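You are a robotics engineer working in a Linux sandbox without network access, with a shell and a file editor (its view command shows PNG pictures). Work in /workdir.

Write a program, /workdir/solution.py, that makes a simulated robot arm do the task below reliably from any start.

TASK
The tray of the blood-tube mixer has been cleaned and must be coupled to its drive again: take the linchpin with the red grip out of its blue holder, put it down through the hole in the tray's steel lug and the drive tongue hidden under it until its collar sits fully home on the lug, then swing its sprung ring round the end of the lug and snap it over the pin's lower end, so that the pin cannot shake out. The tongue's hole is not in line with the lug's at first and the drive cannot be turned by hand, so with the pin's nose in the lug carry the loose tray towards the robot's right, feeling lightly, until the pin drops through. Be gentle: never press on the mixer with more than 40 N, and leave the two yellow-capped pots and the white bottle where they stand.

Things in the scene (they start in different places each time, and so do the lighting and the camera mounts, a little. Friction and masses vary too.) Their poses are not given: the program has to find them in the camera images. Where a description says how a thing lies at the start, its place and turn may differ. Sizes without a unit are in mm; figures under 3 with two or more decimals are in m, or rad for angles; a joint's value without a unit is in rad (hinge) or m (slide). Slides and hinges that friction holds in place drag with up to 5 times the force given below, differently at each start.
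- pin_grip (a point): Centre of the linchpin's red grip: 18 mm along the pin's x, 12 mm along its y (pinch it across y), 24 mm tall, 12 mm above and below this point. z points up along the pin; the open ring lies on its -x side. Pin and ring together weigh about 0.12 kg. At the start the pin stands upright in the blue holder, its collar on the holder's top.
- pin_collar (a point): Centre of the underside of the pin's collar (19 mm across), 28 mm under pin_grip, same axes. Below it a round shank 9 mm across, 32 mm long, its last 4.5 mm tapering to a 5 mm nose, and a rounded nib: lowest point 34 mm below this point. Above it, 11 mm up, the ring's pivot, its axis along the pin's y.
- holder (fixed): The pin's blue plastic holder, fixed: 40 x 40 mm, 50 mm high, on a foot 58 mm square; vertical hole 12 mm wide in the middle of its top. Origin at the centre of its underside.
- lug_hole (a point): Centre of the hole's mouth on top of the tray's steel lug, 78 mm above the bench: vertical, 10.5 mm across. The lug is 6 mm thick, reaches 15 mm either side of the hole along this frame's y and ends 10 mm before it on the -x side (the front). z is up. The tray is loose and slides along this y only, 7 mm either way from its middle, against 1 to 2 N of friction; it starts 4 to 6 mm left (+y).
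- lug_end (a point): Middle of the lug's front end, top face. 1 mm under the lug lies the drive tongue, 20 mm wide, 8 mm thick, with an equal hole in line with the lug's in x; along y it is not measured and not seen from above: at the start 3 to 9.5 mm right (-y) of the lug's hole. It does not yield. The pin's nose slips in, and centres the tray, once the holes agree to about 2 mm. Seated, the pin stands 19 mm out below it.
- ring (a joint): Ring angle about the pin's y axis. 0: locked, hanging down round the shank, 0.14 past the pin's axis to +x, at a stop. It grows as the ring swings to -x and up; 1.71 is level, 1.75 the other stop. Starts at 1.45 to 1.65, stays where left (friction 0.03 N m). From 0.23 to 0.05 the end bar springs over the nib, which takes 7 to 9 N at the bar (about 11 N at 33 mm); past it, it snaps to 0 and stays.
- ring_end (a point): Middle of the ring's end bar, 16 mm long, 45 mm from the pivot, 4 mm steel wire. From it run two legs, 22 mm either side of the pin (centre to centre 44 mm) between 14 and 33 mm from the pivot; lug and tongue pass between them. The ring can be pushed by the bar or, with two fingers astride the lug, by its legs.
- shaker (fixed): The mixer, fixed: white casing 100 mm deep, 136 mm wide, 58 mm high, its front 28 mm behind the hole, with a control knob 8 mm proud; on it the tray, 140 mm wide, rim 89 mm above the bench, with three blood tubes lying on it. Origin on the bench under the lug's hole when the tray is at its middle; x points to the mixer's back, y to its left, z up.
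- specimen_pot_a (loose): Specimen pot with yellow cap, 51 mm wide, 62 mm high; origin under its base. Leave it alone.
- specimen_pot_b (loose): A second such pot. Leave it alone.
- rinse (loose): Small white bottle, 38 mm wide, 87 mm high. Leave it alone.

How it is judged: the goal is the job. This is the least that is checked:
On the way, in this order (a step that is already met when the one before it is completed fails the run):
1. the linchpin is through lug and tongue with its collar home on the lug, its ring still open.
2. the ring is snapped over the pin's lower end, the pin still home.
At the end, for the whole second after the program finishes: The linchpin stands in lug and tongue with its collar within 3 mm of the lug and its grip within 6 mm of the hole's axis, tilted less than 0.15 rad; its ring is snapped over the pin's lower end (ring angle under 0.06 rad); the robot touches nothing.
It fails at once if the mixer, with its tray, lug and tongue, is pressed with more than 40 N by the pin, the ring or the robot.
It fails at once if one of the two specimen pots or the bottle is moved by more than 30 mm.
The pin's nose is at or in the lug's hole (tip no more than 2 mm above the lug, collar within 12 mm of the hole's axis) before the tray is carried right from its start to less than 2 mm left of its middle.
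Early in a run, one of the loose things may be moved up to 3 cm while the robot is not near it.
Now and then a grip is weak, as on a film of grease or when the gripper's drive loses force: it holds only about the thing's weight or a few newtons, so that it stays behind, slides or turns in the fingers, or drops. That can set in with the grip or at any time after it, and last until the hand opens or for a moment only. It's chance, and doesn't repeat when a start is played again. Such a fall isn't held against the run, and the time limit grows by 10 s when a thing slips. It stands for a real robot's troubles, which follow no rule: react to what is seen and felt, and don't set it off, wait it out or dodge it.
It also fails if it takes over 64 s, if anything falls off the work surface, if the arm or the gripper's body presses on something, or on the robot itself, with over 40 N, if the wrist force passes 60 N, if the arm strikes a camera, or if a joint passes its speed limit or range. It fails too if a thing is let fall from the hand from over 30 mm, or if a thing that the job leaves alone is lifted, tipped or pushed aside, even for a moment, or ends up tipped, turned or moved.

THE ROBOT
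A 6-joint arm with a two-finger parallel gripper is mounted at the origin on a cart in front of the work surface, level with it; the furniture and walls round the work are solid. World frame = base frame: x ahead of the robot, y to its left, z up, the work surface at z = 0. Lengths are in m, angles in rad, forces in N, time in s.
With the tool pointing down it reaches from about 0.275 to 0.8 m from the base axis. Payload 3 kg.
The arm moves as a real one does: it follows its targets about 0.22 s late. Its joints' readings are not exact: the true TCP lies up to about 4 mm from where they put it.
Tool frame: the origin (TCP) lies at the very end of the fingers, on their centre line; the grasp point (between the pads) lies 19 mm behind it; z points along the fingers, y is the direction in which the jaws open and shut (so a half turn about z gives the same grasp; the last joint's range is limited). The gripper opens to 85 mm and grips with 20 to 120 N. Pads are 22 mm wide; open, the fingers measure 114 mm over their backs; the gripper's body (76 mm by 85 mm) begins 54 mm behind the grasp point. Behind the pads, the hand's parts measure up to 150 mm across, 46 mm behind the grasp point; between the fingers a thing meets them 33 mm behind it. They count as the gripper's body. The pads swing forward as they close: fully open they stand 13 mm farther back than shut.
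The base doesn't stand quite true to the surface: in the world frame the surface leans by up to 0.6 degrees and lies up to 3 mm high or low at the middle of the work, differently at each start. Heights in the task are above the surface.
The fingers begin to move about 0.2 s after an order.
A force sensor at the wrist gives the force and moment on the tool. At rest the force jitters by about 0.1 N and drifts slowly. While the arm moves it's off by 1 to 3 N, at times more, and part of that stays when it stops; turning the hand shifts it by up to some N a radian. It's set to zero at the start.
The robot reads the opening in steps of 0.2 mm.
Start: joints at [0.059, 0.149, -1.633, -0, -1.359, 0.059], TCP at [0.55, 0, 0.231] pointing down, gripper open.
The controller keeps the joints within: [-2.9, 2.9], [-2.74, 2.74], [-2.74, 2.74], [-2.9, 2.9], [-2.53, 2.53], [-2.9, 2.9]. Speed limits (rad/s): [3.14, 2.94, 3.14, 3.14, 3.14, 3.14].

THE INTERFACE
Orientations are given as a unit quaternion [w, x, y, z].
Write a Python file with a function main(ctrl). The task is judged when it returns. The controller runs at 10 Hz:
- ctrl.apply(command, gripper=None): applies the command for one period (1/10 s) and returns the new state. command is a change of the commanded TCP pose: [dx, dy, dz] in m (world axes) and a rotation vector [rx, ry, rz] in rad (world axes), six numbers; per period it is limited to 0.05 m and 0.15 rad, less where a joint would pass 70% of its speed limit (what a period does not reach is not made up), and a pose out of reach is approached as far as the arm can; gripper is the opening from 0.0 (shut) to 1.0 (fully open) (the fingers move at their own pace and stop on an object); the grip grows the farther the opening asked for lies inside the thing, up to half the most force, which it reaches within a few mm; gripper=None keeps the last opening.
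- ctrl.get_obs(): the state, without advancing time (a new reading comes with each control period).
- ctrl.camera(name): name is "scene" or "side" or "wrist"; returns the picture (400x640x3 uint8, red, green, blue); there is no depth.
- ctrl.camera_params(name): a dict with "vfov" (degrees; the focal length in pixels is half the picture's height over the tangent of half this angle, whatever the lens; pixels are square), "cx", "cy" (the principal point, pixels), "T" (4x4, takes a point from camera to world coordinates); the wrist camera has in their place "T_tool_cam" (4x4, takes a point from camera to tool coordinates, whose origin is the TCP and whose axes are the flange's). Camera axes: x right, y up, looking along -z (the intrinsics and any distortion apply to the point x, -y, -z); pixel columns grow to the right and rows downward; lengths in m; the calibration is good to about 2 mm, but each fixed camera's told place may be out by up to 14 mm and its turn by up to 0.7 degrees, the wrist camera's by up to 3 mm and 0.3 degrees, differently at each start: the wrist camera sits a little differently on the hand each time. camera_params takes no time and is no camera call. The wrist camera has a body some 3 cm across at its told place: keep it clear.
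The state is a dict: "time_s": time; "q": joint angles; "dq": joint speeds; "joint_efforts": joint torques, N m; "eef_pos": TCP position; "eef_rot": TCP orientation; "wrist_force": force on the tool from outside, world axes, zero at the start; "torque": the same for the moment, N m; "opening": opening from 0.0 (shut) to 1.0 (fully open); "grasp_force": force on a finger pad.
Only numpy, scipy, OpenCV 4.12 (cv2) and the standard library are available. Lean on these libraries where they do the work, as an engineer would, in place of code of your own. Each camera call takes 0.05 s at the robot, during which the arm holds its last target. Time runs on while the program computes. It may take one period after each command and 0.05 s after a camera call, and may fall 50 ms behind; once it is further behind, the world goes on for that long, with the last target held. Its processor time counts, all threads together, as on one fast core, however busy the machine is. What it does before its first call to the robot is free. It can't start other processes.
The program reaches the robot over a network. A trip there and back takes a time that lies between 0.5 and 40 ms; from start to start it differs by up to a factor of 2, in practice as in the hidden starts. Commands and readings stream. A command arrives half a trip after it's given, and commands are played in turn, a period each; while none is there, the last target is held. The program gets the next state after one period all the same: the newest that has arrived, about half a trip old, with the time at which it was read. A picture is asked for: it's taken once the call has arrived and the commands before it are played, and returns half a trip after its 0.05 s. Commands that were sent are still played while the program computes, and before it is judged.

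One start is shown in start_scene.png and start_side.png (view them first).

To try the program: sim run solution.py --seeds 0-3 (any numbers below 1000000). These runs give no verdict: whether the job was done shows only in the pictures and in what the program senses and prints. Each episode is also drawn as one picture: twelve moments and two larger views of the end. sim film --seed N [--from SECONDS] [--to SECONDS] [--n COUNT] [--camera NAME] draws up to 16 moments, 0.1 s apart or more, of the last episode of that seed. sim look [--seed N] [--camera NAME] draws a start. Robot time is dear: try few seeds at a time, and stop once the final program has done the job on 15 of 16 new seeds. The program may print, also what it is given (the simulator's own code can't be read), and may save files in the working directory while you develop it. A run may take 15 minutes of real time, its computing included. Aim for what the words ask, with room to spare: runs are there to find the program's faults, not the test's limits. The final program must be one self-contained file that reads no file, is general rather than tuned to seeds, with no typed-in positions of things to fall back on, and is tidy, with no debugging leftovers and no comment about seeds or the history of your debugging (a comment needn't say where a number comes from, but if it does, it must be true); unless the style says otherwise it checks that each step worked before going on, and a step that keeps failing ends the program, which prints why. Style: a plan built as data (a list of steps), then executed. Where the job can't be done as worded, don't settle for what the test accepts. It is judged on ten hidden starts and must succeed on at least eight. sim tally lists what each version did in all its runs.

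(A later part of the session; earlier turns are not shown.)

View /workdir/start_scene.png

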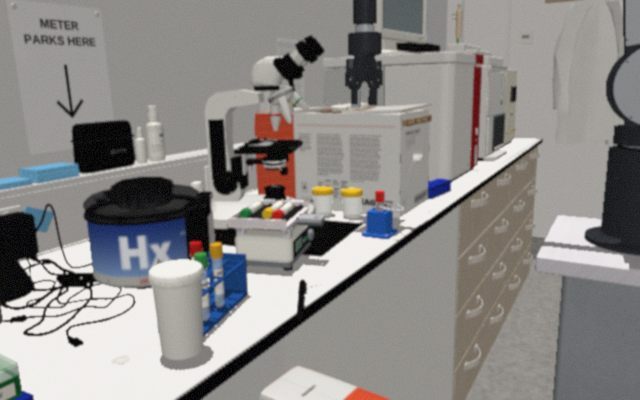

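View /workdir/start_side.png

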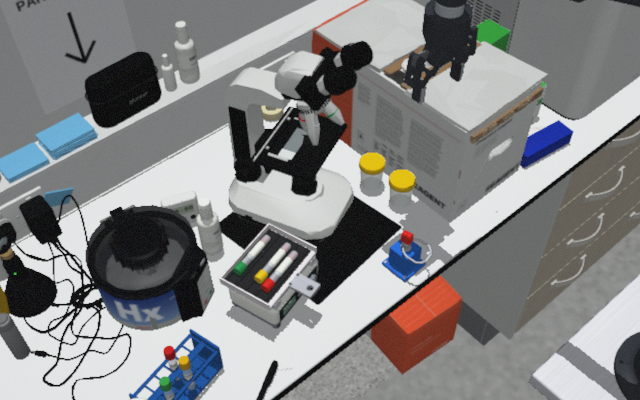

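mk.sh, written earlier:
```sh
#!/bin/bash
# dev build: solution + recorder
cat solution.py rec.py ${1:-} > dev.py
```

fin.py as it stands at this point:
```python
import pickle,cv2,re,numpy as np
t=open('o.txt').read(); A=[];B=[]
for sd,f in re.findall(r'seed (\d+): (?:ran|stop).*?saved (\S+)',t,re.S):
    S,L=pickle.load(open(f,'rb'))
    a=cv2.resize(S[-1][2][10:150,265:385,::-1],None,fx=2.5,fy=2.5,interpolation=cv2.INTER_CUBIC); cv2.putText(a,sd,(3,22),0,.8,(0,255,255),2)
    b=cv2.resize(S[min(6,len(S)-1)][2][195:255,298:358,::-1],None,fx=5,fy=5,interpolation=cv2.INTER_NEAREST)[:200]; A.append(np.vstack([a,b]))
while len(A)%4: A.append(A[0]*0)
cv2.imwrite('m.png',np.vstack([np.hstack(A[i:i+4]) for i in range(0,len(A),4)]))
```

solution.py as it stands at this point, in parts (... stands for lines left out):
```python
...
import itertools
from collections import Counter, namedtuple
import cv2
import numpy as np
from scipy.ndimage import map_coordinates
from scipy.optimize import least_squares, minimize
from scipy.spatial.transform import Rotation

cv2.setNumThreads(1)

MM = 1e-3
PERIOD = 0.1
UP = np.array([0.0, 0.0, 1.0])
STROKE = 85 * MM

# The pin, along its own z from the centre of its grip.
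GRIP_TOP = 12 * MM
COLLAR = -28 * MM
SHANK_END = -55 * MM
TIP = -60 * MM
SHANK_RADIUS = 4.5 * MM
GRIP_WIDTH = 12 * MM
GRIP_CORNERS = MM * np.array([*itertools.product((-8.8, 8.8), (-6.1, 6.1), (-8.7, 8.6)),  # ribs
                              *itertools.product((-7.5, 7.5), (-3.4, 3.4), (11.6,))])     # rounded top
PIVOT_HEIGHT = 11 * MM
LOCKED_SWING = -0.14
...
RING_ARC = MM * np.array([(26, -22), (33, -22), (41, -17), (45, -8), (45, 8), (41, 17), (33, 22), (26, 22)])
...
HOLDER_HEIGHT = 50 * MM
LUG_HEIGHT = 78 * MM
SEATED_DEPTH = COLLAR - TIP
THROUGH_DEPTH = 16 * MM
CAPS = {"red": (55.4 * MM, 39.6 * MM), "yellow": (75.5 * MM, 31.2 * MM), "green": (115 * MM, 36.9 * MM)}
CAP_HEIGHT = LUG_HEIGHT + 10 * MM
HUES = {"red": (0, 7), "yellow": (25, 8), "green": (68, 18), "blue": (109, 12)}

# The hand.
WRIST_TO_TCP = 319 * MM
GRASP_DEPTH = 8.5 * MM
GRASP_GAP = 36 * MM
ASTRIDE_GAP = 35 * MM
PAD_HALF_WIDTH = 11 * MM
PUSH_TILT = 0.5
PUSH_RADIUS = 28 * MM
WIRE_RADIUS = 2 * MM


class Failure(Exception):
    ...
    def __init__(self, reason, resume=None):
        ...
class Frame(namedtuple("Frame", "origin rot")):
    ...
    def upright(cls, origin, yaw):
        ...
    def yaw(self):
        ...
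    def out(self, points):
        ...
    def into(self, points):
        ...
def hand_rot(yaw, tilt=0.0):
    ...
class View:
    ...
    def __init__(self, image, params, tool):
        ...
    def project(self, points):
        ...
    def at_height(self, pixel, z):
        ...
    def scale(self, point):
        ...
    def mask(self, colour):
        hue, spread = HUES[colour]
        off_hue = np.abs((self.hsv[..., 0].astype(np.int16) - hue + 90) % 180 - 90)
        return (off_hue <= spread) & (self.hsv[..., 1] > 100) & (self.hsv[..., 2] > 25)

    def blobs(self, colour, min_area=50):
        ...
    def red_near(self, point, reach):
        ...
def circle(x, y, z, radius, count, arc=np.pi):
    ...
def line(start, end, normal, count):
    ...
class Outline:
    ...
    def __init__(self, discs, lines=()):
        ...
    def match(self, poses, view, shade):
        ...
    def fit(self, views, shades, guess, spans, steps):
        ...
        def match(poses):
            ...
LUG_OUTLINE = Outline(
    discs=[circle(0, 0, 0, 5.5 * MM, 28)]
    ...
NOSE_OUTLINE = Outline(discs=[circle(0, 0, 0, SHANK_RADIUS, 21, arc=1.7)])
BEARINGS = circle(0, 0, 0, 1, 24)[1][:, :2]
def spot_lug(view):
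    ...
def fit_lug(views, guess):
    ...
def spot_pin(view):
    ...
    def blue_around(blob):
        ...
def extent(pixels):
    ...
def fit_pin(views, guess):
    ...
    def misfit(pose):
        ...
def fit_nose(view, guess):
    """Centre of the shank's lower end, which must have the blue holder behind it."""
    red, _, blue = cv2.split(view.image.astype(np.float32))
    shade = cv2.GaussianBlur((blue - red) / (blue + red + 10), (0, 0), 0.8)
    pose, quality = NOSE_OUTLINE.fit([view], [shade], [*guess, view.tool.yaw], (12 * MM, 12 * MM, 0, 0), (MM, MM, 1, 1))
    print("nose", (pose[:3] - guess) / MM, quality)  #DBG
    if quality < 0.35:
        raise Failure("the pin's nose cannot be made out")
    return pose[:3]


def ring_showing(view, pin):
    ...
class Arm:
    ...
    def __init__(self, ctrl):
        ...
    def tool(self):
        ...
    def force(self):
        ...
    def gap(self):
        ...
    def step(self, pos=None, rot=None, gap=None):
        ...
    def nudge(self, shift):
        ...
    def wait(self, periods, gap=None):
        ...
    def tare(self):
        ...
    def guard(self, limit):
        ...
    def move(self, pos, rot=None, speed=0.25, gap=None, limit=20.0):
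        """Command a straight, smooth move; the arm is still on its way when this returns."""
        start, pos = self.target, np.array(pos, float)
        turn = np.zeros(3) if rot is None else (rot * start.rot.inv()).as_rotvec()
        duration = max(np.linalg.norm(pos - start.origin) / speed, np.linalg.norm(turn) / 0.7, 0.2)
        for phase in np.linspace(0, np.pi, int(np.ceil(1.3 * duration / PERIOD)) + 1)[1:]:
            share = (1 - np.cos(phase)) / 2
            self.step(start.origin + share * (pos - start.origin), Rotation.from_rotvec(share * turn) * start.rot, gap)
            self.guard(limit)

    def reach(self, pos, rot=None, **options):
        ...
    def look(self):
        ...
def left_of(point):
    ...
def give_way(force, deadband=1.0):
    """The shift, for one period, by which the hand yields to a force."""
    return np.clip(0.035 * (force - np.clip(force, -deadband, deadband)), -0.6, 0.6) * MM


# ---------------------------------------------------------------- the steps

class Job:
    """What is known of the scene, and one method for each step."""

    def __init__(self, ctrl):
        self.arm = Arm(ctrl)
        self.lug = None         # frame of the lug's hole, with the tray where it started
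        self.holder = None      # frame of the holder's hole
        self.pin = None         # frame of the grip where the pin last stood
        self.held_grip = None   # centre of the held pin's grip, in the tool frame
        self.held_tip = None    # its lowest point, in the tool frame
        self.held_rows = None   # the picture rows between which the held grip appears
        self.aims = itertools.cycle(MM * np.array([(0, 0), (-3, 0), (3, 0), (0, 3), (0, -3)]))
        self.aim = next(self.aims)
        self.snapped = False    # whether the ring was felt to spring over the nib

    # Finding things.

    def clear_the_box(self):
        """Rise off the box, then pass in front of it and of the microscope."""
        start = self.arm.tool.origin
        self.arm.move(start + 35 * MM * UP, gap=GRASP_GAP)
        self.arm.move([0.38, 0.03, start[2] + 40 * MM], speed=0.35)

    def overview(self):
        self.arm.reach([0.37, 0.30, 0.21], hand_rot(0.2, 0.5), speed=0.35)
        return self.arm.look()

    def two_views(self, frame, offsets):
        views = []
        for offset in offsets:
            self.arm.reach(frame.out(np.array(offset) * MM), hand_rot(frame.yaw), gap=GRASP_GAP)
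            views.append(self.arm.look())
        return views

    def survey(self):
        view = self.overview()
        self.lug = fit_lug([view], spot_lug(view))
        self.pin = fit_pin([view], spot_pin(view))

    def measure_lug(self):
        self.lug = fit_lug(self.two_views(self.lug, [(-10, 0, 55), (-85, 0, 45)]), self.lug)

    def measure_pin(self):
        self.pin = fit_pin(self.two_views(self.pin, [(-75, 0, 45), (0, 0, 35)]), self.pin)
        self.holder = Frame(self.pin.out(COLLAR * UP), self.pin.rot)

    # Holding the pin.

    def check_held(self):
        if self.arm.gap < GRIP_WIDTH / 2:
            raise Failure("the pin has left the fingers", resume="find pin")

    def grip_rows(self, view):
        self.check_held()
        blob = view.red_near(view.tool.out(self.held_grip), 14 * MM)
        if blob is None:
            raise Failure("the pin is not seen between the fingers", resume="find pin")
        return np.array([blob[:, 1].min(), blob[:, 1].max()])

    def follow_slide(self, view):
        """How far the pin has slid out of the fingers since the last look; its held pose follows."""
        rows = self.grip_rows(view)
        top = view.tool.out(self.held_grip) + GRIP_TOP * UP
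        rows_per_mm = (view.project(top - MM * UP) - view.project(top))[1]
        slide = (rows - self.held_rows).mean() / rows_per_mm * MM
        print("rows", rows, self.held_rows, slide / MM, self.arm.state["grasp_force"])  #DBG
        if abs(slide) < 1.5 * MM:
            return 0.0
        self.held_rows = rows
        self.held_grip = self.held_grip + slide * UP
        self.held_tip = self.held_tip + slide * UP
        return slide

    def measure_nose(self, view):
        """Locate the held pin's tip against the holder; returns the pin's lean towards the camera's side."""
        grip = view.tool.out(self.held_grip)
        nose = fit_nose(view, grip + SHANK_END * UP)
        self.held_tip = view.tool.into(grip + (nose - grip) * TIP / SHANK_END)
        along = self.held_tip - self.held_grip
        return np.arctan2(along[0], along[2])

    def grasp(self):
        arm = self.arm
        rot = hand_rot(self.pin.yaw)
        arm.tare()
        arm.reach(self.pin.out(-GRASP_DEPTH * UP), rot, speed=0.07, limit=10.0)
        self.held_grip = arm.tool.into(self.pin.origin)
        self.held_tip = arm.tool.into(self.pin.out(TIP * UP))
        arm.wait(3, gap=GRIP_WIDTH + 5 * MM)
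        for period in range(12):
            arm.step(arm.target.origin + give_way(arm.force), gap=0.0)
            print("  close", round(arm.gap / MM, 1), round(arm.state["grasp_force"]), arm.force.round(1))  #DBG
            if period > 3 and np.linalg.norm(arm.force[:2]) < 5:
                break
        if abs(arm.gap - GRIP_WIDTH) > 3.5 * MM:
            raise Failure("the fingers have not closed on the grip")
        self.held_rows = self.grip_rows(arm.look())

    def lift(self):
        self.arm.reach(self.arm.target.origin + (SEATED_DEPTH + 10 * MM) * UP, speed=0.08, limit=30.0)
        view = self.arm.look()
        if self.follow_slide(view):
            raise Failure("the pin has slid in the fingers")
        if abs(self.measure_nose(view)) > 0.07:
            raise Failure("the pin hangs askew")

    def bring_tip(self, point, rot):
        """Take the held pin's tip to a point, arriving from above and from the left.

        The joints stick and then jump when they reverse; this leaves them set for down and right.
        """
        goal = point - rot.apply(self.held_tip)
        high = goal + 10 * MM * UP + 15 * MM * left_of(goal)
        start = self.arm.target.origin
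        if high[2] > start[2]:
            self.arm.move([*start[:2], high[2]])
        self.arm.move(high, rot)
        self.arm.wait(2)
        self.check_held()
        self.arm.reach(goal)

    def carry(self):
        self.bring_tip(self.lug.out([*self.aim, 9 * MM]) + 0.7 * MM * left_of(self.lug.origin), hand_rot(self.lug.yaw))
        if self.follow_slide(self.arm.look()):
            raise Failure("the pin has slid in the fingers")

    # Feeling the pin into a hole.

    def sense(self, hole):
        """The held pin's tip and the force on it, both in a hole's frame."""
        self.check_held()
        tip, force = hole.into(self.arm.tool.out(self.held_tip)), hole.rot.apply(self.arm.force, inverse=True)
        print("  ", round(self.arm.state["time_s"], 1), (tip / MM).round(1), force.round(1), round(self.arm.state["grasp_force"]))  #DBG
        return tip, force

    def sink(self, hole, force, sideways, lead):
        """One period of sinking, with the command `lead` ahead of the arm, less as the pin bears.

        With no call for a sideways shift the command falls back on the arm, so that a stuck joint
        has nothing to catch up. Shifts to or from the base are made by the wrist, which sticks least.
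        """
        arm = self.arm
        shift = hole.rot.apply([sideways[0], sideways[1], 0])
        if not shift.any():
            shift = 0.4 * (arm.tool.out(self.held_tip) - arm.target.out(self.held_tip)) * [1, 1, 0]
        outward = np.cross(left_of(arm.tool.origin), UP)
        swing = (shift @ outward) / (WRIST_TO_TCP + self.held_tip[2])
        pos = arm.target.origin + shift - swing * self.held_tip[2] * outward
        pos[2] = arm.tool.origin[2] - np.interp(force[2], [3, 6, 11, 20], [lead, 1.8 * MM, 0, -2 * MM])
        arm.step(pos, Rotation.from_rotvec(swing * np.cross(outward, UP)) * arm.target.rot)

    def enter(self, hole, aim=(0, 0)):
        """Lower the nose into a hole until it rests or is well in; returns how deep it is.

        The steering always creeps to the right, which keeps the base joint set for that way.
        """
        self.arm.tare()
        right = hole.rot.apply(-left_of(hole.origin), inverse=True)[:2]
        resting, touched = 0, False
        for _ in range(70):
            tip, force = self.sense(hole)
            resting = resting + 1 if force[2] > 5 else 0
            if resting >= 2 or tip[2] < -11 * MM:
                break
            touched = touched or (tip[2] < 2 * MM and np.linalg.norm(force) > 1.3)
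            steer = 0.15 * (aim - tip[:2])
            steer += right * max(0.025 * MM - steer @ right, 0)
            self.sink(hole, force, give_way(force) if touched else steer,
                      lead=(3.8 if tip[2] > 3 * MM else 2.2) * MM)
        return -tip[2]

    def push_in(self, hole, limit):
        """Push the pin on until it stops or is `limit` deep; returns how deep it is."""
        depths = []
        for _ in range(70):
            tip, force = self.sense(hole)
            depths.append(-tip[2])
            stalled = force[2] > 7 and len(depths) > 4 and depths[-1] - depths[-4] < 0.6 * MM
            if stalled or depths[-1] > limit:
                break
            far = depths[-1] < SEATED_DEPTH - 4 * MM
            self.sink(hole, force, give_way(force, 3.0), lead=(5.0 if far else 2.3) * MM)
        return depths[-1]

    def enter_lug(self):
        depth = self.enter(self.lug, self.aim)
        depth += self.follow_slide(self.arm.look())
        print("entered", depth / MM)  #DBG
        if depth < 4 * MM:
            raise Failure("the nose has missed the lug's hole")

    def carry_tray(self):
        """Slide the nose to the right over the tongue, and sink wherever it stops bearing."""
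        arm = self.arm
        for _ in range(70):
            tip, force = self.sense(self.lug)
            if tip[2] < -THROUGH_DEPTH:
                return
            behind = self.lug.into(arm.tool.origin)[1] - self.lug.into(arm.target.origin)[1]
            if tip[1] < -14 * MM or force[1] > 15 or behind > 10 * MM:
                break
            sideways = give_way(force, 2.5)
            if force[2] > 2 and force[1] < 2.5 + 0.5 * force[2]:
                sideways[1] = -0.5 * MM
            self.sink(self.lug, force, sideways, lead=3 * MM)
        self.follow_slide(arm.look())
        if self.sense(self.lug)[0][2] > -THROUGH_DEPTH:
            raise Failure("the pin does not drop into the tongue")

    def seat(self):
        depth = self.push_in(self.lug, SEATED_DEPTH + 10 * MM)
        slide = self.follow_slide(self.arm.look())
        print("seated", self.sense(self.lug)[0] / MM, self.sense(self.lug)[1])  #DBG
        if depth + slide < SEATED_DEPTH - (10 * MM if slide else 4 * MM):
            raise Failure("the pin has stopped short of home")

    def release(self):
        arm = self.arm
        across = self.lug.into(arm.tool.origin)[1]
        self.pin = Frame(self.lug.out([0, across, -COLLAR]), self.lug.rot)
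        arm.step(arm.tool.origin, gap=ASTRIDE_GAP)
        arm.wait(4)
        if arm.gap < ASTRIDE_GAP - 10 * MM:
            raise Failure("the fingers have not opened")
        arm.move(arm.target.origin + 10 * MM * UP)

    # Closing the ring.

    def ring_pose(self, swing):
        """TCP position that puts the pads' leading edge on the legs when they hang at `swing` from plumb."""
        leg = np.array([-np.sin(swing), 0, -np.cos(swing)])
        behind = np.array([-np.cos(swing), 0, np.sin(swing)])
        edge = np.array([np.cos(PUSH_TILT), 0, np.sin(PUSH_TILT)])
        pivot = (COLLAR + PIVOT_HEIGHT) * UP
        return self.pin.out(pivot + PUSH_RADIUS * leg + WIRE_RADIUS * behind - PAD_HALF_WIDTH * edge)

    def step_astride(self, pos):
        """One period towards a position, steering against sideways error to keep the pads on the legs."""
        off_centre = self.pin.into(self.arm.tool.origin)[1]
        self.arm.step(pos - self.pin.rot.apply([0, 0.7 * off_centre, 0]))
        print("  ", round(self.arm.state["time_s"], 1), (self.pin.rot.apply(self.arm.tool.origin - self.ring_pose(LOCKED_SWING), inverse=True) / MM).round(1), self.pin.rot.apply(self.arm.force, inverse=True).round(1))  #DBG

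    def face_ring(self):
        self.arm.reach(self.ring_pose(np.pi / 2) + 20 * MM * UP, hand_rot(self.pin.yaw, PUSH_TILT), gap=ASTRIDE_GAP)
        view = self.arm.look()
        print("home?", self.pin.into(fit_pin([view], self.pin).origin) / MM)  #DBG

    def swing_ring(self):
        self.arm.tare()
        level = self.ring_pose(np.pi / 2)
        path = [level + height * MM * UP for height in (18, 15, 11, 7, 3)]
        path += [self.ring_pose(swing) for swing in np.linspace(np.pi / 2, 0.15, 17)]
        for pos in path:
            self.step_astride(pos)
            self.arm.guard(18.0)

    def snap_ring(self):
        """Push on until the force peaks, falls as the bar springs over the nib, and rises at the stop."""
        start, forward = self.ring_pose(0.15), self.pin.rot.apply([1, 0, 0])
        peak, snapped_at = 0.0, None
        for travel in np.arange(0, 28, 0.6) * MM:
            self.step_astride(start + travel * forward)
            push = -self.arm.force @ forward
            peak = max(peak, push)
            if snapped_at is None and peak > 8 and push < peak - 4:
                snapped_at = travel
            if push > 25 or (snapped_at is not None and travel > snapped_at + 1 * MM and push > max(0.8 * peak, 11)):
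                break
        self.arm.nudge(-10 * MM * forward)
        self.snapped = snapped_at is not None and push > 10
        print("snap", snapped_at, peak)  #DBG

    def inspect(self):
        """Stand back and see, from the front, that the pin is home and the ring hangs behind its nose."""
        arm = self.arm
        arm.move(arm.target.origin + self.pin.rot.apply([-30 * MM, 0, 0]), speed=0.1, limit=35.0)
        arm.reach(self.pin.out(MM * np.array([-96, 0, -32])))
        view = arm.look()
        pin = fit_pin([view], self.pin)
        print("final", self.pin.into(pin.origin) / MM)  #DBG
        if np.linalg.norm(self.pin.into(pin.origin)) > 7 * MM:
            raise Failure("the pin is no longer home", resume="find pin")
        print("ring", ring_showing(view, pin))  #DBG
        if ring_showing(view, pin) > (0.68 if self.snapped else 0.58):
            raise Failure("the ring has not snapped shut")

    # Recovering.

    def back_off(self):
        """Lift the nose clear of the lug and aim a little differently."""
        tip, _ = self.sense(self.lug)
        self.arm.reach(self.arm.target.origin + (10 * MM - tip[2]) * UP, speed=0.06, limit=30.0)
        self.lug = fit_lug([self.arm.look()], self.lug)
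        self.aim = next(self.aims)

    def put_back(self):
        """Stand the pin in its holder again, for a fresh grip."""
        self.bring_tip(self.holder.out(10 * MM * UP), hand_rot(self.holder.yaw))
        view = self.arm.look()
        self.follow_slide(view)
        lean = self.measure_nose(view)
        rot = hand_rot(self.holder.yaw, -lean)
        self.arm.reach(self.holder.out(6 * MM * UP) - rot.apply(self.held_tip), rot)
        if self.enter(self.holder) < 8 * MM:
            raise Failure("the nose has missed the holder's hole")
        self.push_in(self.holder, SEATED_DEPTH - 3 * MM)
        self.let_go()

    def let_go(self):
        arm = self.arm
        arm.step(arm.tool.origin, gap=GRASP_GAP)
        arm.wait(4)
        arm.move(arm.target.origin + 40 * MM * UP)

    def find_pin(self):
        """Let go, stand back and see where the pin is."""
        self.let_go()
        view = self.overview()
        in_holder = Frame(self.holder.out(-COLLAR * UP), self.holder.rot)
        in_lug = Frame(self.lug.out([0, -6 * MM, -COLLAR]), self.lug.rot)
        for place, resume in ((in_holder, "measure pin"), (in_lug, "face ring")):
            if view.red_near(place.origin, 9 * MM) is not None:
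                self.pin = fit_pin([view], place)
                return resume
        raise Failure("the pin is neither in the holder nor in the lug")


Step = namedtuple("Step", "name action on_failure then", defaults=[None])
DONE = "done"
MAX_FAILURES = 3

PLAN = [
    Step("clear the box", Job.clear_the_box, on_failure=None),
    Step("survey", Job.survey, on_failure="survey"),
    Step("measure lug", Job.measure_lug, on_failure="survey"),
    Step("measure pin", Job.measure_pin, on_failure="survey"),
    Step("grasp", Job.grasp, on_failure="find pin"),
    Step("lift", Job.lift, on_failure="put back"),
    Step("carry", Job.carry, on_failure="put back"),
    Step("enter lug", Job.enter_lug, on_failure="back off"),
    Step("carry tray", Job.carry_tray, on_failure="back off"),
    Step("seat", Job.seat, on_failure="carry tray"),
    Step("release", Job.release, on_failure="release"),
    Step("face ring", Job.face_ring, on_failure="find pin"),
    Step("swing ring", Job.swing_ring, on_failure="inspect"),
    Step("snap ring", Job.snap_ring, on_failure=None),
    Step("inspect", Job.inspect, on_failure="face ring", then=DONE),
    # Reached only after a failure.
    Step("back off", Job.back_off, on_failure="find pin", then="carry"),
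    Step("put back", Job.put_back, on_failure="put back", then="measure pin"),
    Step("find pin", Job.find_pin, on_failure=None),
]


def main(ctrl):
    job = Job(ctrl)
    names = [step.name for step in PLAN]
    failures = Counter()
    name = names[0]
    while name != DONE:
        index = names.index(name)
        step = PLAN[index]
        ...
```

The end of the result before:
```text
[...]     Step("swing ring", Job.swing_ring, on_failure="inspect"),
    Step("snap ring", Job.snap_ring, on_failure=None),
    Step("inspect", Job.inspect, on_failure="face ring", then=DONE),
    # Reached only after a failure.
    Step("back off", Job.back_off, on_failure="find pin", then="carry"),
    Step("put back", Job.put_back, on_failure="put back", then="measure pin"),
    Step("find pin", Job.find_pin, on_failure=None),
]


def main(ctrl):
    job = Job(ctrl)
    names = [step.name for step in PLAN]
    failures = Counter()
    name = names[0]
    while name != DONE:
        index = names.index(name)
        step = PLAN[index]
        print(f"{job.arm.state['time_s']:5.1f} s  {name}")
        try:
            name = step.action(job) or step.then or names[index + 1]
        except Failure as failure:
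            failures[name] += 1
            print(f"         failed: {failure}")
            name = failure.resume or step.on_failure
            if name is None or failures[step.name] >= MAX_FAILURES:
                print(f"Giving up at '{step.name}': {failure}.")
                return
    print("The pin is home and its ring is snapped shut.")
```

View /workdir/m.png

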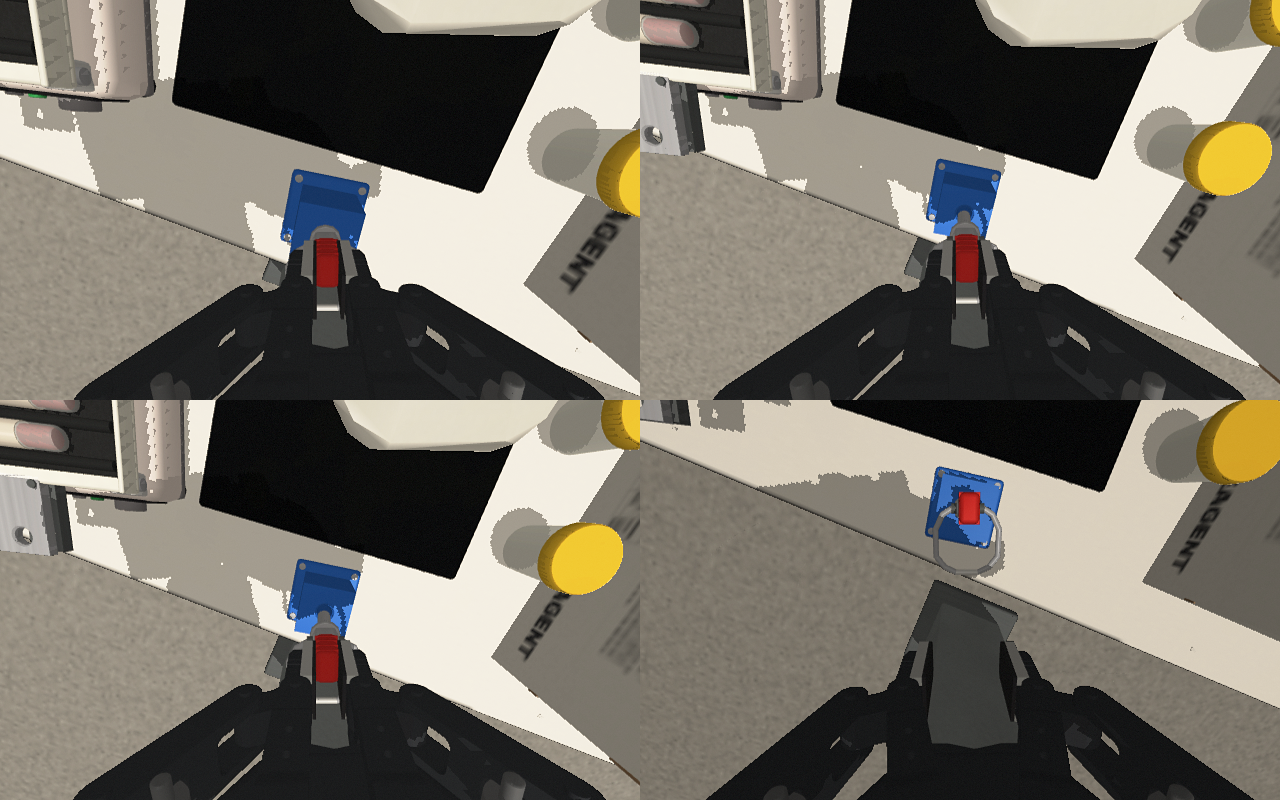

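```bash
cd /workdir; python3 - <<'E'
exec(open('ed.py').read())
rep("self.hsv[..., 1] > 100","self.hsv[..., 1] > 80")
rep("if quality < 0.35:","if quality < 0.28:")
rep("        duration = max(np.linalg.norm(pos - start.origin) / speed, np.linalg.norm(turn) / 0.7, 0.2)",
    "        duration = max(np.linalg.norm(pos - start.origin) / speed, np.linalg.norm(turn / TURN_RATES), 0.2)")
rep("STROKE = 85 * MM\n","STROKE = 85 * MM\nTURN_RATES = np.array([0.7, 0.7, 1.3])\n")
rep("GRASP_GAP = 36 * MM\n","GRASP_GAP = 36 * MM\nFIRM_GRIP = 40.0\n")
between("        self.aims = itertools","    # Holding the pin",'''        self.slid = False       # whether it has slid in this grip
        self.aim = np.zeros(2)  # where in the lug's hole the nose is aimed
        self.snapped = False    # whether the ring was felt to spring over the nib
        self.other_aims = itertools.cycle(MM * np.array([(0, 0), (-3, 0), (3, 0)]))
        self.survey_tilts = itertools.cycle((0.5, 0.62, 0.38))

    # Finding things.

    def clear_the_box(self):
        """Rise off the box, then pass in front of it and of the microscope."""
        start = self.arm.tool.origin
        self.arm.move(start + 35 * MM * UP, gap=GRASP_GAP)
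        self.arm.move([0.38, 0.03, start[2] + 40 * MM], speed=0.35)

    def survey(self):
        self.arm.reach([0.37, 0.30, 0.21], hand_rot(0.2, next(self.survey_tilts)), speed=0.35)
        view = self.arm.look()
        self.lug = fit_lug([view], spot_lug(view))
        self.pin = fit_pin([view], spot_pin(view))

    def views_of(self, frame, offsets):
        """Pictures with the TCP at offsets (mm, world axes) from a thing and the hand turned like it."""
        views = []
        for offset in offsets:
            self.arm.reach(frame.origin + MM * np.array(offset), hand_rot(frame.yaw), gap=GRASP_GAP)
            views.append(self.arm.look())
        return views

    def measure_lug(self):
        self.lug = fit_lug(self.views_of(self.lug, self.lug.rot.apply([(-10, 0, 55), (-85, 0, 45)])), self.lug)

    def measure_pin(self):
        self.pin = fit_pin(self.views_of(self.pin, [(-75, 0, 45), (0, 0, 35)]), self.pin)
        self.holder = Frame(self.pin.out(COLLAR * UP), self.pin.rot)

''')
rep('''        self.held_rows = rows
''','''        self.held_rows, self.slid = rows, True
''')
rep('''        self.held_rows = self.grip_rows(arm.look())
''','''        self.held_rows, self.slid = self.grip_rows(arm.look()), False
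''')
between("        if abs(self.measure_nose(view)) > 0.07","    # Feeling the pin",'''        if self.arm.state["grasp_force"] < FIRM_GRIP:
            raise Failure("the grip is weak")
        if abs(self.measure_nose(view)) > 0.07:
            raise Failure("the pin hangs askew")

    def carry(self):
        """Bring the nose over the lug's hole, arriving from above and from the left.

        The joints stick and then jump when they reverse; this leaves them set for down and right.
        """
        arm = self.arm
        rot, left = hand_rot(self.lug.yaw), left_of(self.lug.origin)
        goal = self.lug.out([*self.aim, 9 * MM]) + 0.7 * MM * left - rot.apply(self.held_tip)
        high = goal + 9 * MM * UP + 14 * MM * left
        arm.move([*arm.target.origin[:2], high[2]])
        arm.move(high, rot, speed=0.3)
        arm.wait(2)
        self.check_held()
        arm.reach(goal)
        self.follow_slide(arm.look())

''')
rep("    def enter(self, hole, aim=(0, 0)):","    def enter(self, hole, aim, lead):")
rep('''            self.sink(hole, force, give_way(force) if touched else steer,
                      lead=(3.8 if tip[2] > 3 * MM else 2.2) * MM)''','''            self.sink(hole, force, give_way(force) if touched else steer, 3.8 * MM if tip[2] > 3 * MM else lead)''')
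between("    def push_in(","    # Closing the ring",'''    def enter_lug(self):
        depth = self.enter(self.lug, self.aim, lead=2.2 * MM)
        depth += self.follow_slide(self.arm.look())
        print("entered", depth / MM)  #DBG
        if depth < 4 * MM:
            raise Failure("the nose has missed the lug's hole")

    def sweep(self, way):
        """Slide the nose over the tongue (-1 right, +1 left), sinking wherever it stops bearing."""
        arm = self.arm
        for _ in range(55):
            tip, force = self.sense(self.lug)
            drag = -way * force[1]
            ahead = way * (self.lug.into(arm.target.origin) - self.lug.into(arm.tool.origin))[1]
            if tip[2] < -THROUGH_DEPTH or way * tip[1] > 14 * MM or drag > 15 or ahead > 10 * MM:
                return
            sideways = give_way(force, 2.5)
            if force[2] > 2 and drag < 2.5 + 0.5 * force[2]:
                sideways[1] = way * 0.5 * MM
            self.sink(self.lug, force, sideways, lead=3 * MM)

    def carry_tray(self):
        """Carry the tray to the right until the pin drops; come back if the hole has been passed."""
        for way in (-1, 1):
            self.sweep(way)
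            if self.sense(self.lug)[0][2] > -THROUGH_DEPTH:
                self.follow_slide(self.arm.look())
            if self.sense(self.lug)[0][2] < -THROUGH_DEPTH:
                return
        raise Failure("the pin does not drop into the tongue")

    def seat(self):
        depths = []
        for _ in range(70):
            tip, force = self.sense(self.lug)
            depths.append(-tip[2])
            stalled = force[2] > 7 and len(depths) > 4 and depths[-1] - depths[-4] < 0.6 * MM
            if stalled or depths[-1] > SEATED_DEPTH + 10 * MM:
                break
            far = depths[-1] < SEATED_DEPTH - 4 * MM
            self.sink(self.lug, force, give_way(force, 3.0), lead=(5.0 if far else 2.3) * MM)
        depth = depths[-1] + self.follow_slide(self.arm.look())
        print("seated", self.sense(self.lug)[0] / MM, self.sense(self.lug)[1])  #DBG
        if depth < SEATED_DEPTH - (10 * MM if self.slid else 4 * MM):
            raise Failure("the pin has stopped short of home")

    def open_hand(self):
        self.arm.step(self.arm.tool.origin, gap=GRASP_GAP)
        self.arm.wait(4)
        if self.arm.gap < GRIP_WIDTH + 10 * MM:
            raise Failure("the fingers have not opened")

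    def seated_pin(self, across):
        """Frame of the grip of a pin that is home, with the tray carried `across` from where it was seen."""
        return Frame(self.lug.out([0, across, -COLLAR]), self.lug.rot)

    def release(self):
        self.pin = self.seated_pin(self.lug.into(self.arm.tool.origin)[1])
        self.open_hand()
        self.arm.move(self.arm.target.origin + 10 * MM * UP)

''')
between("        view = self.arm.look()\n        print(\"home?\"","    def swing_ring",'''        along, across, _ = self.lug.into(fit_pin([self.arm.look()], self.pin).origin)
        print("home?", along / MM, (across + self.held_tip[1] - self.lug.into(self.pin.origin)[1]) / MM)  #DBG
        if abs(along) > 6 * MM:
            raise Failure("the pin does not stand in the lug")
        # The held tip lay midway between the fingers, so its seeming offset is the camera's own error.
        self.pin = self.seated_pin(across + self.held_tip[1])

''')
between("    def back_off","Step = namedtuple",'''    def back_off(self):
        """Lift the nose clear of the lug and look again; a pin that has slid is gripped afresh."""
        tip, _ = self.sense(self.lug)
        self.arm.reach(self.arm.target.origin + (15 * MM - tip[2]) * UP, speed=0.06, limit=30.0)
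        self.lug = fit_lug([self.arm.look()], self.lug)
        self.aim = next(self.other_aims)
        return "put back" if self.slid else "carry"

    def put_back(self):
        """Stand the pin in its holder again, for a fresh grip."""
        arm = self.arm

        def hover(height, rot):
            goal = self.holder.out(height * UP) - rot.apply(self.held_tip)
            arm.move([*goal[:2], max(goal[2], arm.target.origin[2])], rot)
            arm.reach(goal, speed=0.1)

        tip, _ = self.sense(self.holder)
        if tip[2] < 3 * MM:
            arm.reach(arm.target.origin + (10 * MM - tip[2]) * UP, speed=0.06, limit=30.0)
        if np.linalg.norm(tip[:2]) > 8 * MM:
            hover(10 * MM, hand_rot(self.holder.yaw))
        view = arm.look()
        self.follow_slide(view)
        lean = self.measure_nose(view)
        tip, _ = self.sense(self.holder)
        if abs(lean) > 0.06 or np.linalg.norm(tip[:2]) > 2.5 * MM:
            hover(6 * MM, hand_rot(self.holder.yaw, -lean))
        depth = self.enter(self.holder, np.zeros(2), lead=3.8 * MM)
        if depth < 8 * MM:
            raise Failure("the nose has missed the holder's hole")
        arm.move(arm.tool.origin - (SEATED_DEPTH - 4 * MM - depth) * UP, speed=0.03, limit=15.0)
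        arm.wait(2)

    def find_pin(self):
        """Let go, and look for the pin in the holder and in the lug, the nearer first."""
        self.open_hand()
        near_lug = np.linalg.norm(self.lug.into(self.arm.tool.origin)[:2]) < 50 * MM
        for find in (self.find_in_holder, self.find_in_lug)[::-1 if near_lug else 1]:
            pos = self.arm.target.origin
            self.arm.move([*pos[:2], max(pos[2], self.holder.origin[2] - COLLAR + 35 * MM)])
            try:
                return find()
            except Failure as failure:
                print(f"         {failure}")
        raise Failure("the pin has fallen and stands neither in the holder nor in the lug")

    def find_in_holder(self):
        place = Frame(self.holder.out(-COLLAR * UP), self.holder.rot)
        self.pin = fit_pin(self.views_of(place, [(0, 0, 35)]), place)
        if np.linalg.norm(place.into(self.pin.origin)) > 6 * MM:
            raise Failure("the pin does not stand in the holder")
        return "grasp"

    def find_in_lug(self):
        place = self.seated_pin(-6 * MM)
        self.arm.move([*self.arm.target.origin[:2], place.origin[2] + 55 * MM])
        self.pin = fit_pin(self.views_of(place, [(0, 0, 55), (-75, 0, 55)]), place)
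        along, across, height = self.lug.into(self.pin.origin)
        if height > 8 * MM - COLLAR:
            self.views_of(self.pin, [(0, 0, 30)])
            return "grasp"
        if abs(along) > 6 * MM or height < -8 * MM - COLLAR:
            raise Failure("the pin does not stand in the lug")
        self.pin = self.seated_pin(across)
        return "face ring"


''')
rep('''    Step("back off", Job.back_off, on_failure="find pin", then="carry"),
    Step("put back", Job.put_back, on_failure="put back", then="measure pin"),''','''    Step("back off", Job.back_off, on_failure="put back"),
    Step("put back", Job.put_back, on_failure="put back", then="find pin"),''')
rep("MAX_FAILURES = 3","MAX_FAILURES = 4")
rep('''    # Reached only after a failure.''','''    # Reached only after a failure. An action may return the name of the step to go on from.''')
rep('''        self.arm.move(self.arm.target.origin + 10 * MM * UP)''','''        self.arm.move(self.arm.target.origin + 10 * MM * UP)''')
save()
E
cat > t_rec.py <<'E'
# development only: emulate faults to exercise the recoveries
_m={}
_lift=Job.lift; _sweep=Job.sweep; _enter=Job.enter_lug; _mlug=Job.measure_lug
def _mode(self): return _m.setdefault('k',int(round(self.lug.origin[1]*1e3))%3) if 'k' not in _m else _m['k']
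def _l(self):
    _m['lift']=_m.get('lift',0)+1
    if _mode(self)==0 and _m['lift']==1:
        _lift(self); raise Failure('TEST put back')
    if _mode(self)==0 and _m['lift']==2:
        self.arm.wait(3,gap=17*MM); self.arm.reach(self.arm.target.origin+42*MM*UP,speed=.08); self.arm.wait(3,gap=0.0); self.check_held()
    return _lift(self)
def _s(self,way):
    _sweep(self,way)
    if _mode(self)==1 and 'd' not in _m:
        _m['d']=1; print('TEST drop through'); self.arm.wait(6,gap=17*MM); self.arm.wait(4,gap=0.0)
def _e(self):
    if _mode(self)==2 and 'e' not in _m:
        _m['e']=1; print('TEST miss'); self.aim=np.array([6*MM,0]); self.carry(); self.slid=True
    return _enter(self)
Job.sweep=_s
PLAN[:]=[s._replace(action={'lift':_l,'enter lug':_e}.get(s.name,s.action)) for s in PLAN]
E
grep -hA3 "measure lug" d/r2207*.txt d/r2208*.txt d/r220654*.txt| grep "^lug"; ./mk.sh t_rec.py;  sim run dev.py --seeds 18-21 > o.txt; grep -vE "^ *(rows|pin \[|final)" o.txt
```

```text
lug [0.431  0.4065 0.0799 0.2997] 0.5474129915237427
lug [0.4694 0.3405 0.0735 0.2631] 0.6292356252670288
lug [0.4235 0.4005 0.0805 0.3065] 0.46454763412475586
lug [0.4091 0.3799 0.0825 0.3282] 0.48721224069595337
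lug [0.4787 0.3294 0.0778 0.5063] 0.4901922345161438
lug [0.4525 0.419  0.0793 0.2674] 0.4958101511001587
lug [0.4428 0.4011 0.0822 0.3627] 0.6026073098182678
lug [0.4563 0.3853 0.0821 0.372 ] 0.581833004951477
lug [0.4897 0.308  0.0782 0.4906] 0.6390978693962097
seed 18: ran (48.99 s, 0.2 s of it while the program computed)
  peaks (forces smoothed over 0.04 s; joint_speed as a share of its limit): {'wrist_N': 14.93, 'joint_speed': 0.36}
  printed:
      0.0 s  clear the box
      1.0 s  survey
    lug [0.4327 0.4122 0.078  0.269 ] 0.6536365151405334
      2.9 s  measure lug
    lug [0.4334 0.4113 0.0816 0.269 ] 0.5073850154876709
      5.8 s  measure pin
      8.6 s  grasp
     10.9 s  lift
    nose [1.3878 0.0496 0.    ] 0.659063994884491
             failed: TEST put back
     12.3 s  put back
    nose [1.415  0.0625 0.    ] 0.6566605567932129
     16.5 s  find pin
     18.0 s  grasp
     20.4 s  lift
             failed: the pin has left the fingers
     23.2 s  find pin
     24.9 s  grasp
     27.3 s  lift
    nose [ 1.5752 -0.3643  0.    ] 0.6600940227508545
     28.7 s  carry
     31.2 s  enter lug
    entered 6.614753978914922
     34.3 s  carry tray
     36.9 s  seat
    seated [  1.3106  -7.6338 -31.3567] [-4.3685  2.1175  9.3904]
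     38.5 s  release
     39.2 s  face ring
    home? -1.6339309483823106 0.5183911976605233
     40.9 s  swing ring
     43.3 s  snap ring
    snap 0.0126 13.664935458378416
     46.1 s  inspect
    ring 0.4341006
    The pin is home and its ring is snapped shut.
    saved d/r221142_56.pkl
seed 19: ran (33.76 s, 0.21 s of it while the program computed)
  peaks (forces smoothed over 0.04 s; joint_speed as a share of its limit): {'wrist_N': 16.42, 'joint_speed': 0.36}
  printed:
      0.0 s  clear the box
      1.0 s  survey
    lug [0.4474 0.4066 0.078  0.2751] 0.6739518642425537
      2.9 s  measure lug
    lug [0.4472 0.4058 0.0784 0.2765] 0.5022880434989929
      5.8 s  measure pin
      8.9 s  grasp
     11.3 s  lift
    nose [0.3608 0.7219 0.    ] 0.6710743308067322
     12.7 s  carry
     15.5 s  enter lug
    entered 7.028171729336604
     19.6 s  carry tray
    TEST drop through
     22.6 s  seat
    seated [  1.3671  -4.5844 -27.7754] [-0.1837 -0.1065  8.3539]
     23.1 s  release
     23.9 s  face ring
    home? -0.6385880145400928 0.802432499059546
     25.7 s  swing ring
     28.1 s  snap ring
    snap 0.012 15.287846282164436
     30.9 s  inspect
    ring 0.41178653
    The pin is home and its ring is snapped shut.
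    saved d/r221130_55.pkl
seed 20: ran (51.51 s, 0.21 s of it while the program computed)
  peaks (forces smoothed over 0.04 s; joint_speed as a share of its limit): {'wrist_N': 13.51, 'joint_speed': 0.36}
  printed:
      0.0 s  clear the box
      1.0 s  survey
    lug [0.4677 0.3677 0.078  0.4258] 0.5254791975021362
      2.9 s  measure lug
    lug [0.4689 0.3676 0.0794 0.4231] 0.4732630252838135
      5.8 s  measure pin
      8.9 s  grasp
     11.2 s  lift
    nose [ 0.7498 -1.8423  0.    ] 0.5787076950073242
     12.6 s  carry
     15.3 s  enter lug
    TEST miss
    entered 0.4734325963537124
             failed: the nose has missed the lug's hole
     18.9 s  back off
    lug [0.4692 0.3674 0.0794 0.4335] 0.4810561239719391
     20.0 s  put back
    nose [ 0.7996 -1.8429  0.    ] 0.5793531537055969
     25.8 s  find pin
     27.3 s  grasp
     29.7 s  lift
    nose [ 0.6359 -0.399   0.    ] 0.5700358152389526
     31.1 s  carry
     33.8 s  enter lug
    entered 7.390489175265219
     37.1 s  carry tray
     39.5 s  seat
    seated [  1.1003  -7.8386 -32.0499] [-4.3823  2.625   8.7517]
     41.3 s  release
     42.1 s  face ring
    home? -0.8895600164956129 0.9078079116687344
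     43.8 s  swing ring
     46.2 s  snap ring
    snap 0.010799999999999999 12.614691730681283
     48.6 s  inspect
    ring 0.30249068
    The pin is home and its ring is snapped shut.
    saved d/r221143_21.pkl
seed 21: ran (48.24 s, 0.23 s of it while the program computed)
  peaks (forces smoothed over 0.04 s; joint_speed as a share of its limit): {'wrist_N': 15.59, 'joint_speed': 0.36}
  printed:
      0.0 s  clear the box
      1.0 s  survey
    lug [0.3882 0.3637 0.078  0.2762] 0.6780031323432922
      2.9 s  measure lug
    lug [0.3888 0.363  0.0816 0.2877] 0.6026649475097656
      5.7 s  measure pin
      8.9 s  grasp
     11.1 s  lift
    nose [-0.2165 -0.7145  0.    ] 0.6694286465644836
             failed: TEST put back
     12.5 s  put back
    nose [-0.1962 -0.7052  0.    ] 0.6704108119010925
     16.6 s  find pin
     18.1 s  grasp
     20.5 s  lift
             failed: the pin has left the fingers
     23.4 s  find pin
     25.1 s  grasp
     27.4 s  lift
    nose [-0.262  -0.3483  0.    ] 0.667043924331665
     28.7 s  carry
     31.4 s  enter lug
    entered 7.805925393299995
     34.7 s  carry tray
     36.6 s  seat
    seated [  0.2731  -4.6898 -32.1166] [-6.181   3.2564 10.8996]
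     38.4 s  release
     39.2 s  face ring
    home? -0.7741627241157845 0.8217298896234358
     40.9 s  swing ring
     43.3 s  snap ring
    snap 0.009000000000000001 13.589151137997199
     45.5 s  inspect
    ring 0.44390386
    The pin is home and its ring is snapped shut.
    saved d/r221140_19.pkl
seed 18 drawn, picture: /workdir/pics/film_34_18.png
seed 19 drawn, picture: /workdir/pics/film_34_19.png
seed 20 drawn, picture: /workdir/pics/film_34_20.png
seed 21 drawn, picture: /workdir/pics/film_34_21.png
4 run
```

```bash
cd /workdir; python3 - <<'E'
exec(open('ed.py').read())
between("    def put_back(self)","    def find_pin",'''    def aim_at_holder(self):
        """Hang the nose upright over the holder's hole, however the pin now sits in the fingers."""
        arm = self.arm

        def hover(height, rot):
            goal = self.holder.out(height * UP) - rot.apply(self.held_tip)
            arm.move([*goal[:2], max(goal[2], arm.target.origin[2])], rot)
            arm.reach(goal, speed=0.1)

        tip, _ = self.sense(self.holder)
        if tip[2] < 3 * MM:
            arm.reach(arm.target.origin + (10 * MM - tip[2]) * UP, speed=0.06, limit=30.0)
        if np.linalg.norm(tip[:2]) > 8 * MM:
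            hover(10 * MM, hand_rot(self.holder.yaw))
        view = arm.look()
        self.follow_slide(view)
        lean = self.measure_nose(view)
        tip, _ = self.sense(self.holder)
        if abs(lean) > 0.06 or np.linalg.norm(tip[:2]) > 2.5 * MM:
            hover(6 * MM, hand_rot(self.holder.yaw, -lean))

    def put_back(self):
        """Stand the pin in its holder again, for a fresh grip."""
        arm = self.arm
        if self.sense(self.holder)[0][2] > -4 * MM:
            self.aim_at_holder()
        depth = self.enter(self.holder, np.zeros(2), lead=3.8 * MM)
        if depth < 8 * MM:
            raise Failure("the nose has missed the holder's hole")
        arm.move(arm.tool.origin - (SEATED_DEPTH - 4 * MM - depth) * UP, speed=0.03, limit=15.0)
        arm.wait(2)

''')
save()
E
cat > t_rec.py <<'E'
_m={}
_sweep=Job.sweep
def _s(self,way):
    k=_m.setdefault('k',int(self.lug.origin[1]>0.39))
    if k==1: _sweep(self,way)
    if 'd' not in _m:
        _m['d']=1; print('TEST let go',k); self.arm.wait(6,gap=19*MM); self.arm.reach(self.arm.target.origin+(10 if k else 30)*MM*UP); self.arm.wait(4,gap=0.0); self.check_held()
    _sweep(self,way)
Job.sweep=_s
E
./mk.sh t_rec.py;  sim run dev.py --seeds 19-20 > o.txt; grep -vE "^ *(rows|final)" o.txt; python3 - <<'E'
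exec(open('g.py').read())
import cv2,re
A=[load('d/r220654_28.pkl')[0],load('d/r221140_19.pkl')[0]]
for f in re.findall(r'saved (\S+)',open('o.txt').read()): A+=load(f)[9:11]
cv2.imwrite('m.png',np.vstack([np.hstack([a.image[:300,:,::-1] for a in A[i:i+2]]) for i in range(0,len(A),2)]))
E
```

View /workdir/m.png

```text
seed 19: ran (35.33 s, 0.19 s of it while the program computed)
  peaks (forces smoothed over 0.04 s; joint_speed as a share of its limit): {'wrist_N': 16.75, 'joint_speed': 0.36}
  printed:
      0.0 s  clear the box
      1.0 s  survey
    lug [0.4474 0.4066 0.078  0.2751] 0.6739518642425537
    pin [443.8901 155.5186  77.8246  -0.0202] 0.19632055464666706
      2.9 s  measure lug
    lug [0.4472 0.4058 0.0782 0.2767] 0.5007340908050537
      5.8 s  measure pin
    pin [444.5758 155.5436  77.5223  -0.0142] 0.431506096205614
      8.9 s  grasp
     11.3 s  lift
    nose [0.2503 0.7842 0.    ] 0.670885443687439
     12.7 s  carry
     15.5 s  enter lug
    entered 7.152622224380358
     18.8 s  carry tray
    TEST let go 1
             failed: the pin has left the fingers
     22.8 s  find pin
    pin [448.3769 401.6804 107.6755   0.2517] 0.27120831571969223
     25.7 s  face ring
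    pin [447.5877 401.7851 106.9893   0.2503] 0.28601611865002796
    home? -0.7309066095368308 -0.628446066206414
     27.3 s  swing ring
     29.7 s  snap ring
    snap 0.012 15.517433805216669
     32.5 s  inspect
    pin [448.0964 401.4854 106.8684   0.2936] 0.5451154145677545
    ring 0.42888063
    The pin is home and its ring is snapped shut.
    saved d/r221209_57.pkl
seed 20: ran (27.0 s, 0.15 s of it while the program computed)
  peaks (forces smoothed over 0.04 s; joint_speed as a share of its limit): {'wrist_N': 10.2, 'joint_speed': 0.36}
  printed:
      0.0 s  clear the box
      1.0 s  survey
    lug [0.4677 0.3677 0.078  0.4258] 0.5254791975021362
    pin [448.9028 135.2268  77.8455  -0.348 ] 0.343304254465355
      2.9 s  measure lug
    lug [0.4689 0.3676 0.0794 0.4231] 0.4732630252838135
      5.8 s  measure pin
    pin [448.5952 136.7565  80.711   -0.3935] 0.3086838273176909
      8.9 s  grasp
     11.2 s  lift
    nose [ 0.7287 -1.8523  0.    ] 0.578924298286438
     12.6 s  carry
     15.3 s  enter lug
    entered 7.487355848960155
     18.6 s  carry tray
    TEST let go 0
             failed: the pin has left the fingers
     20.4 s  find pin
             the pin's grip is not where it was expected
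             the pin's grip is not where it was expected
             failed: the pin has fallen and stands neither in the holder nor in the lug
    Giving up at 'find pin': the pin has fallen and stands neither in the holder nor in the lug.
    saved d/r221198_60.pkl
seed 19 drawn, picture: /workdir/pics/film_36_19.png
seed 20 drawn, picture: /workdir/pics/film_36_20.png
2 run
```

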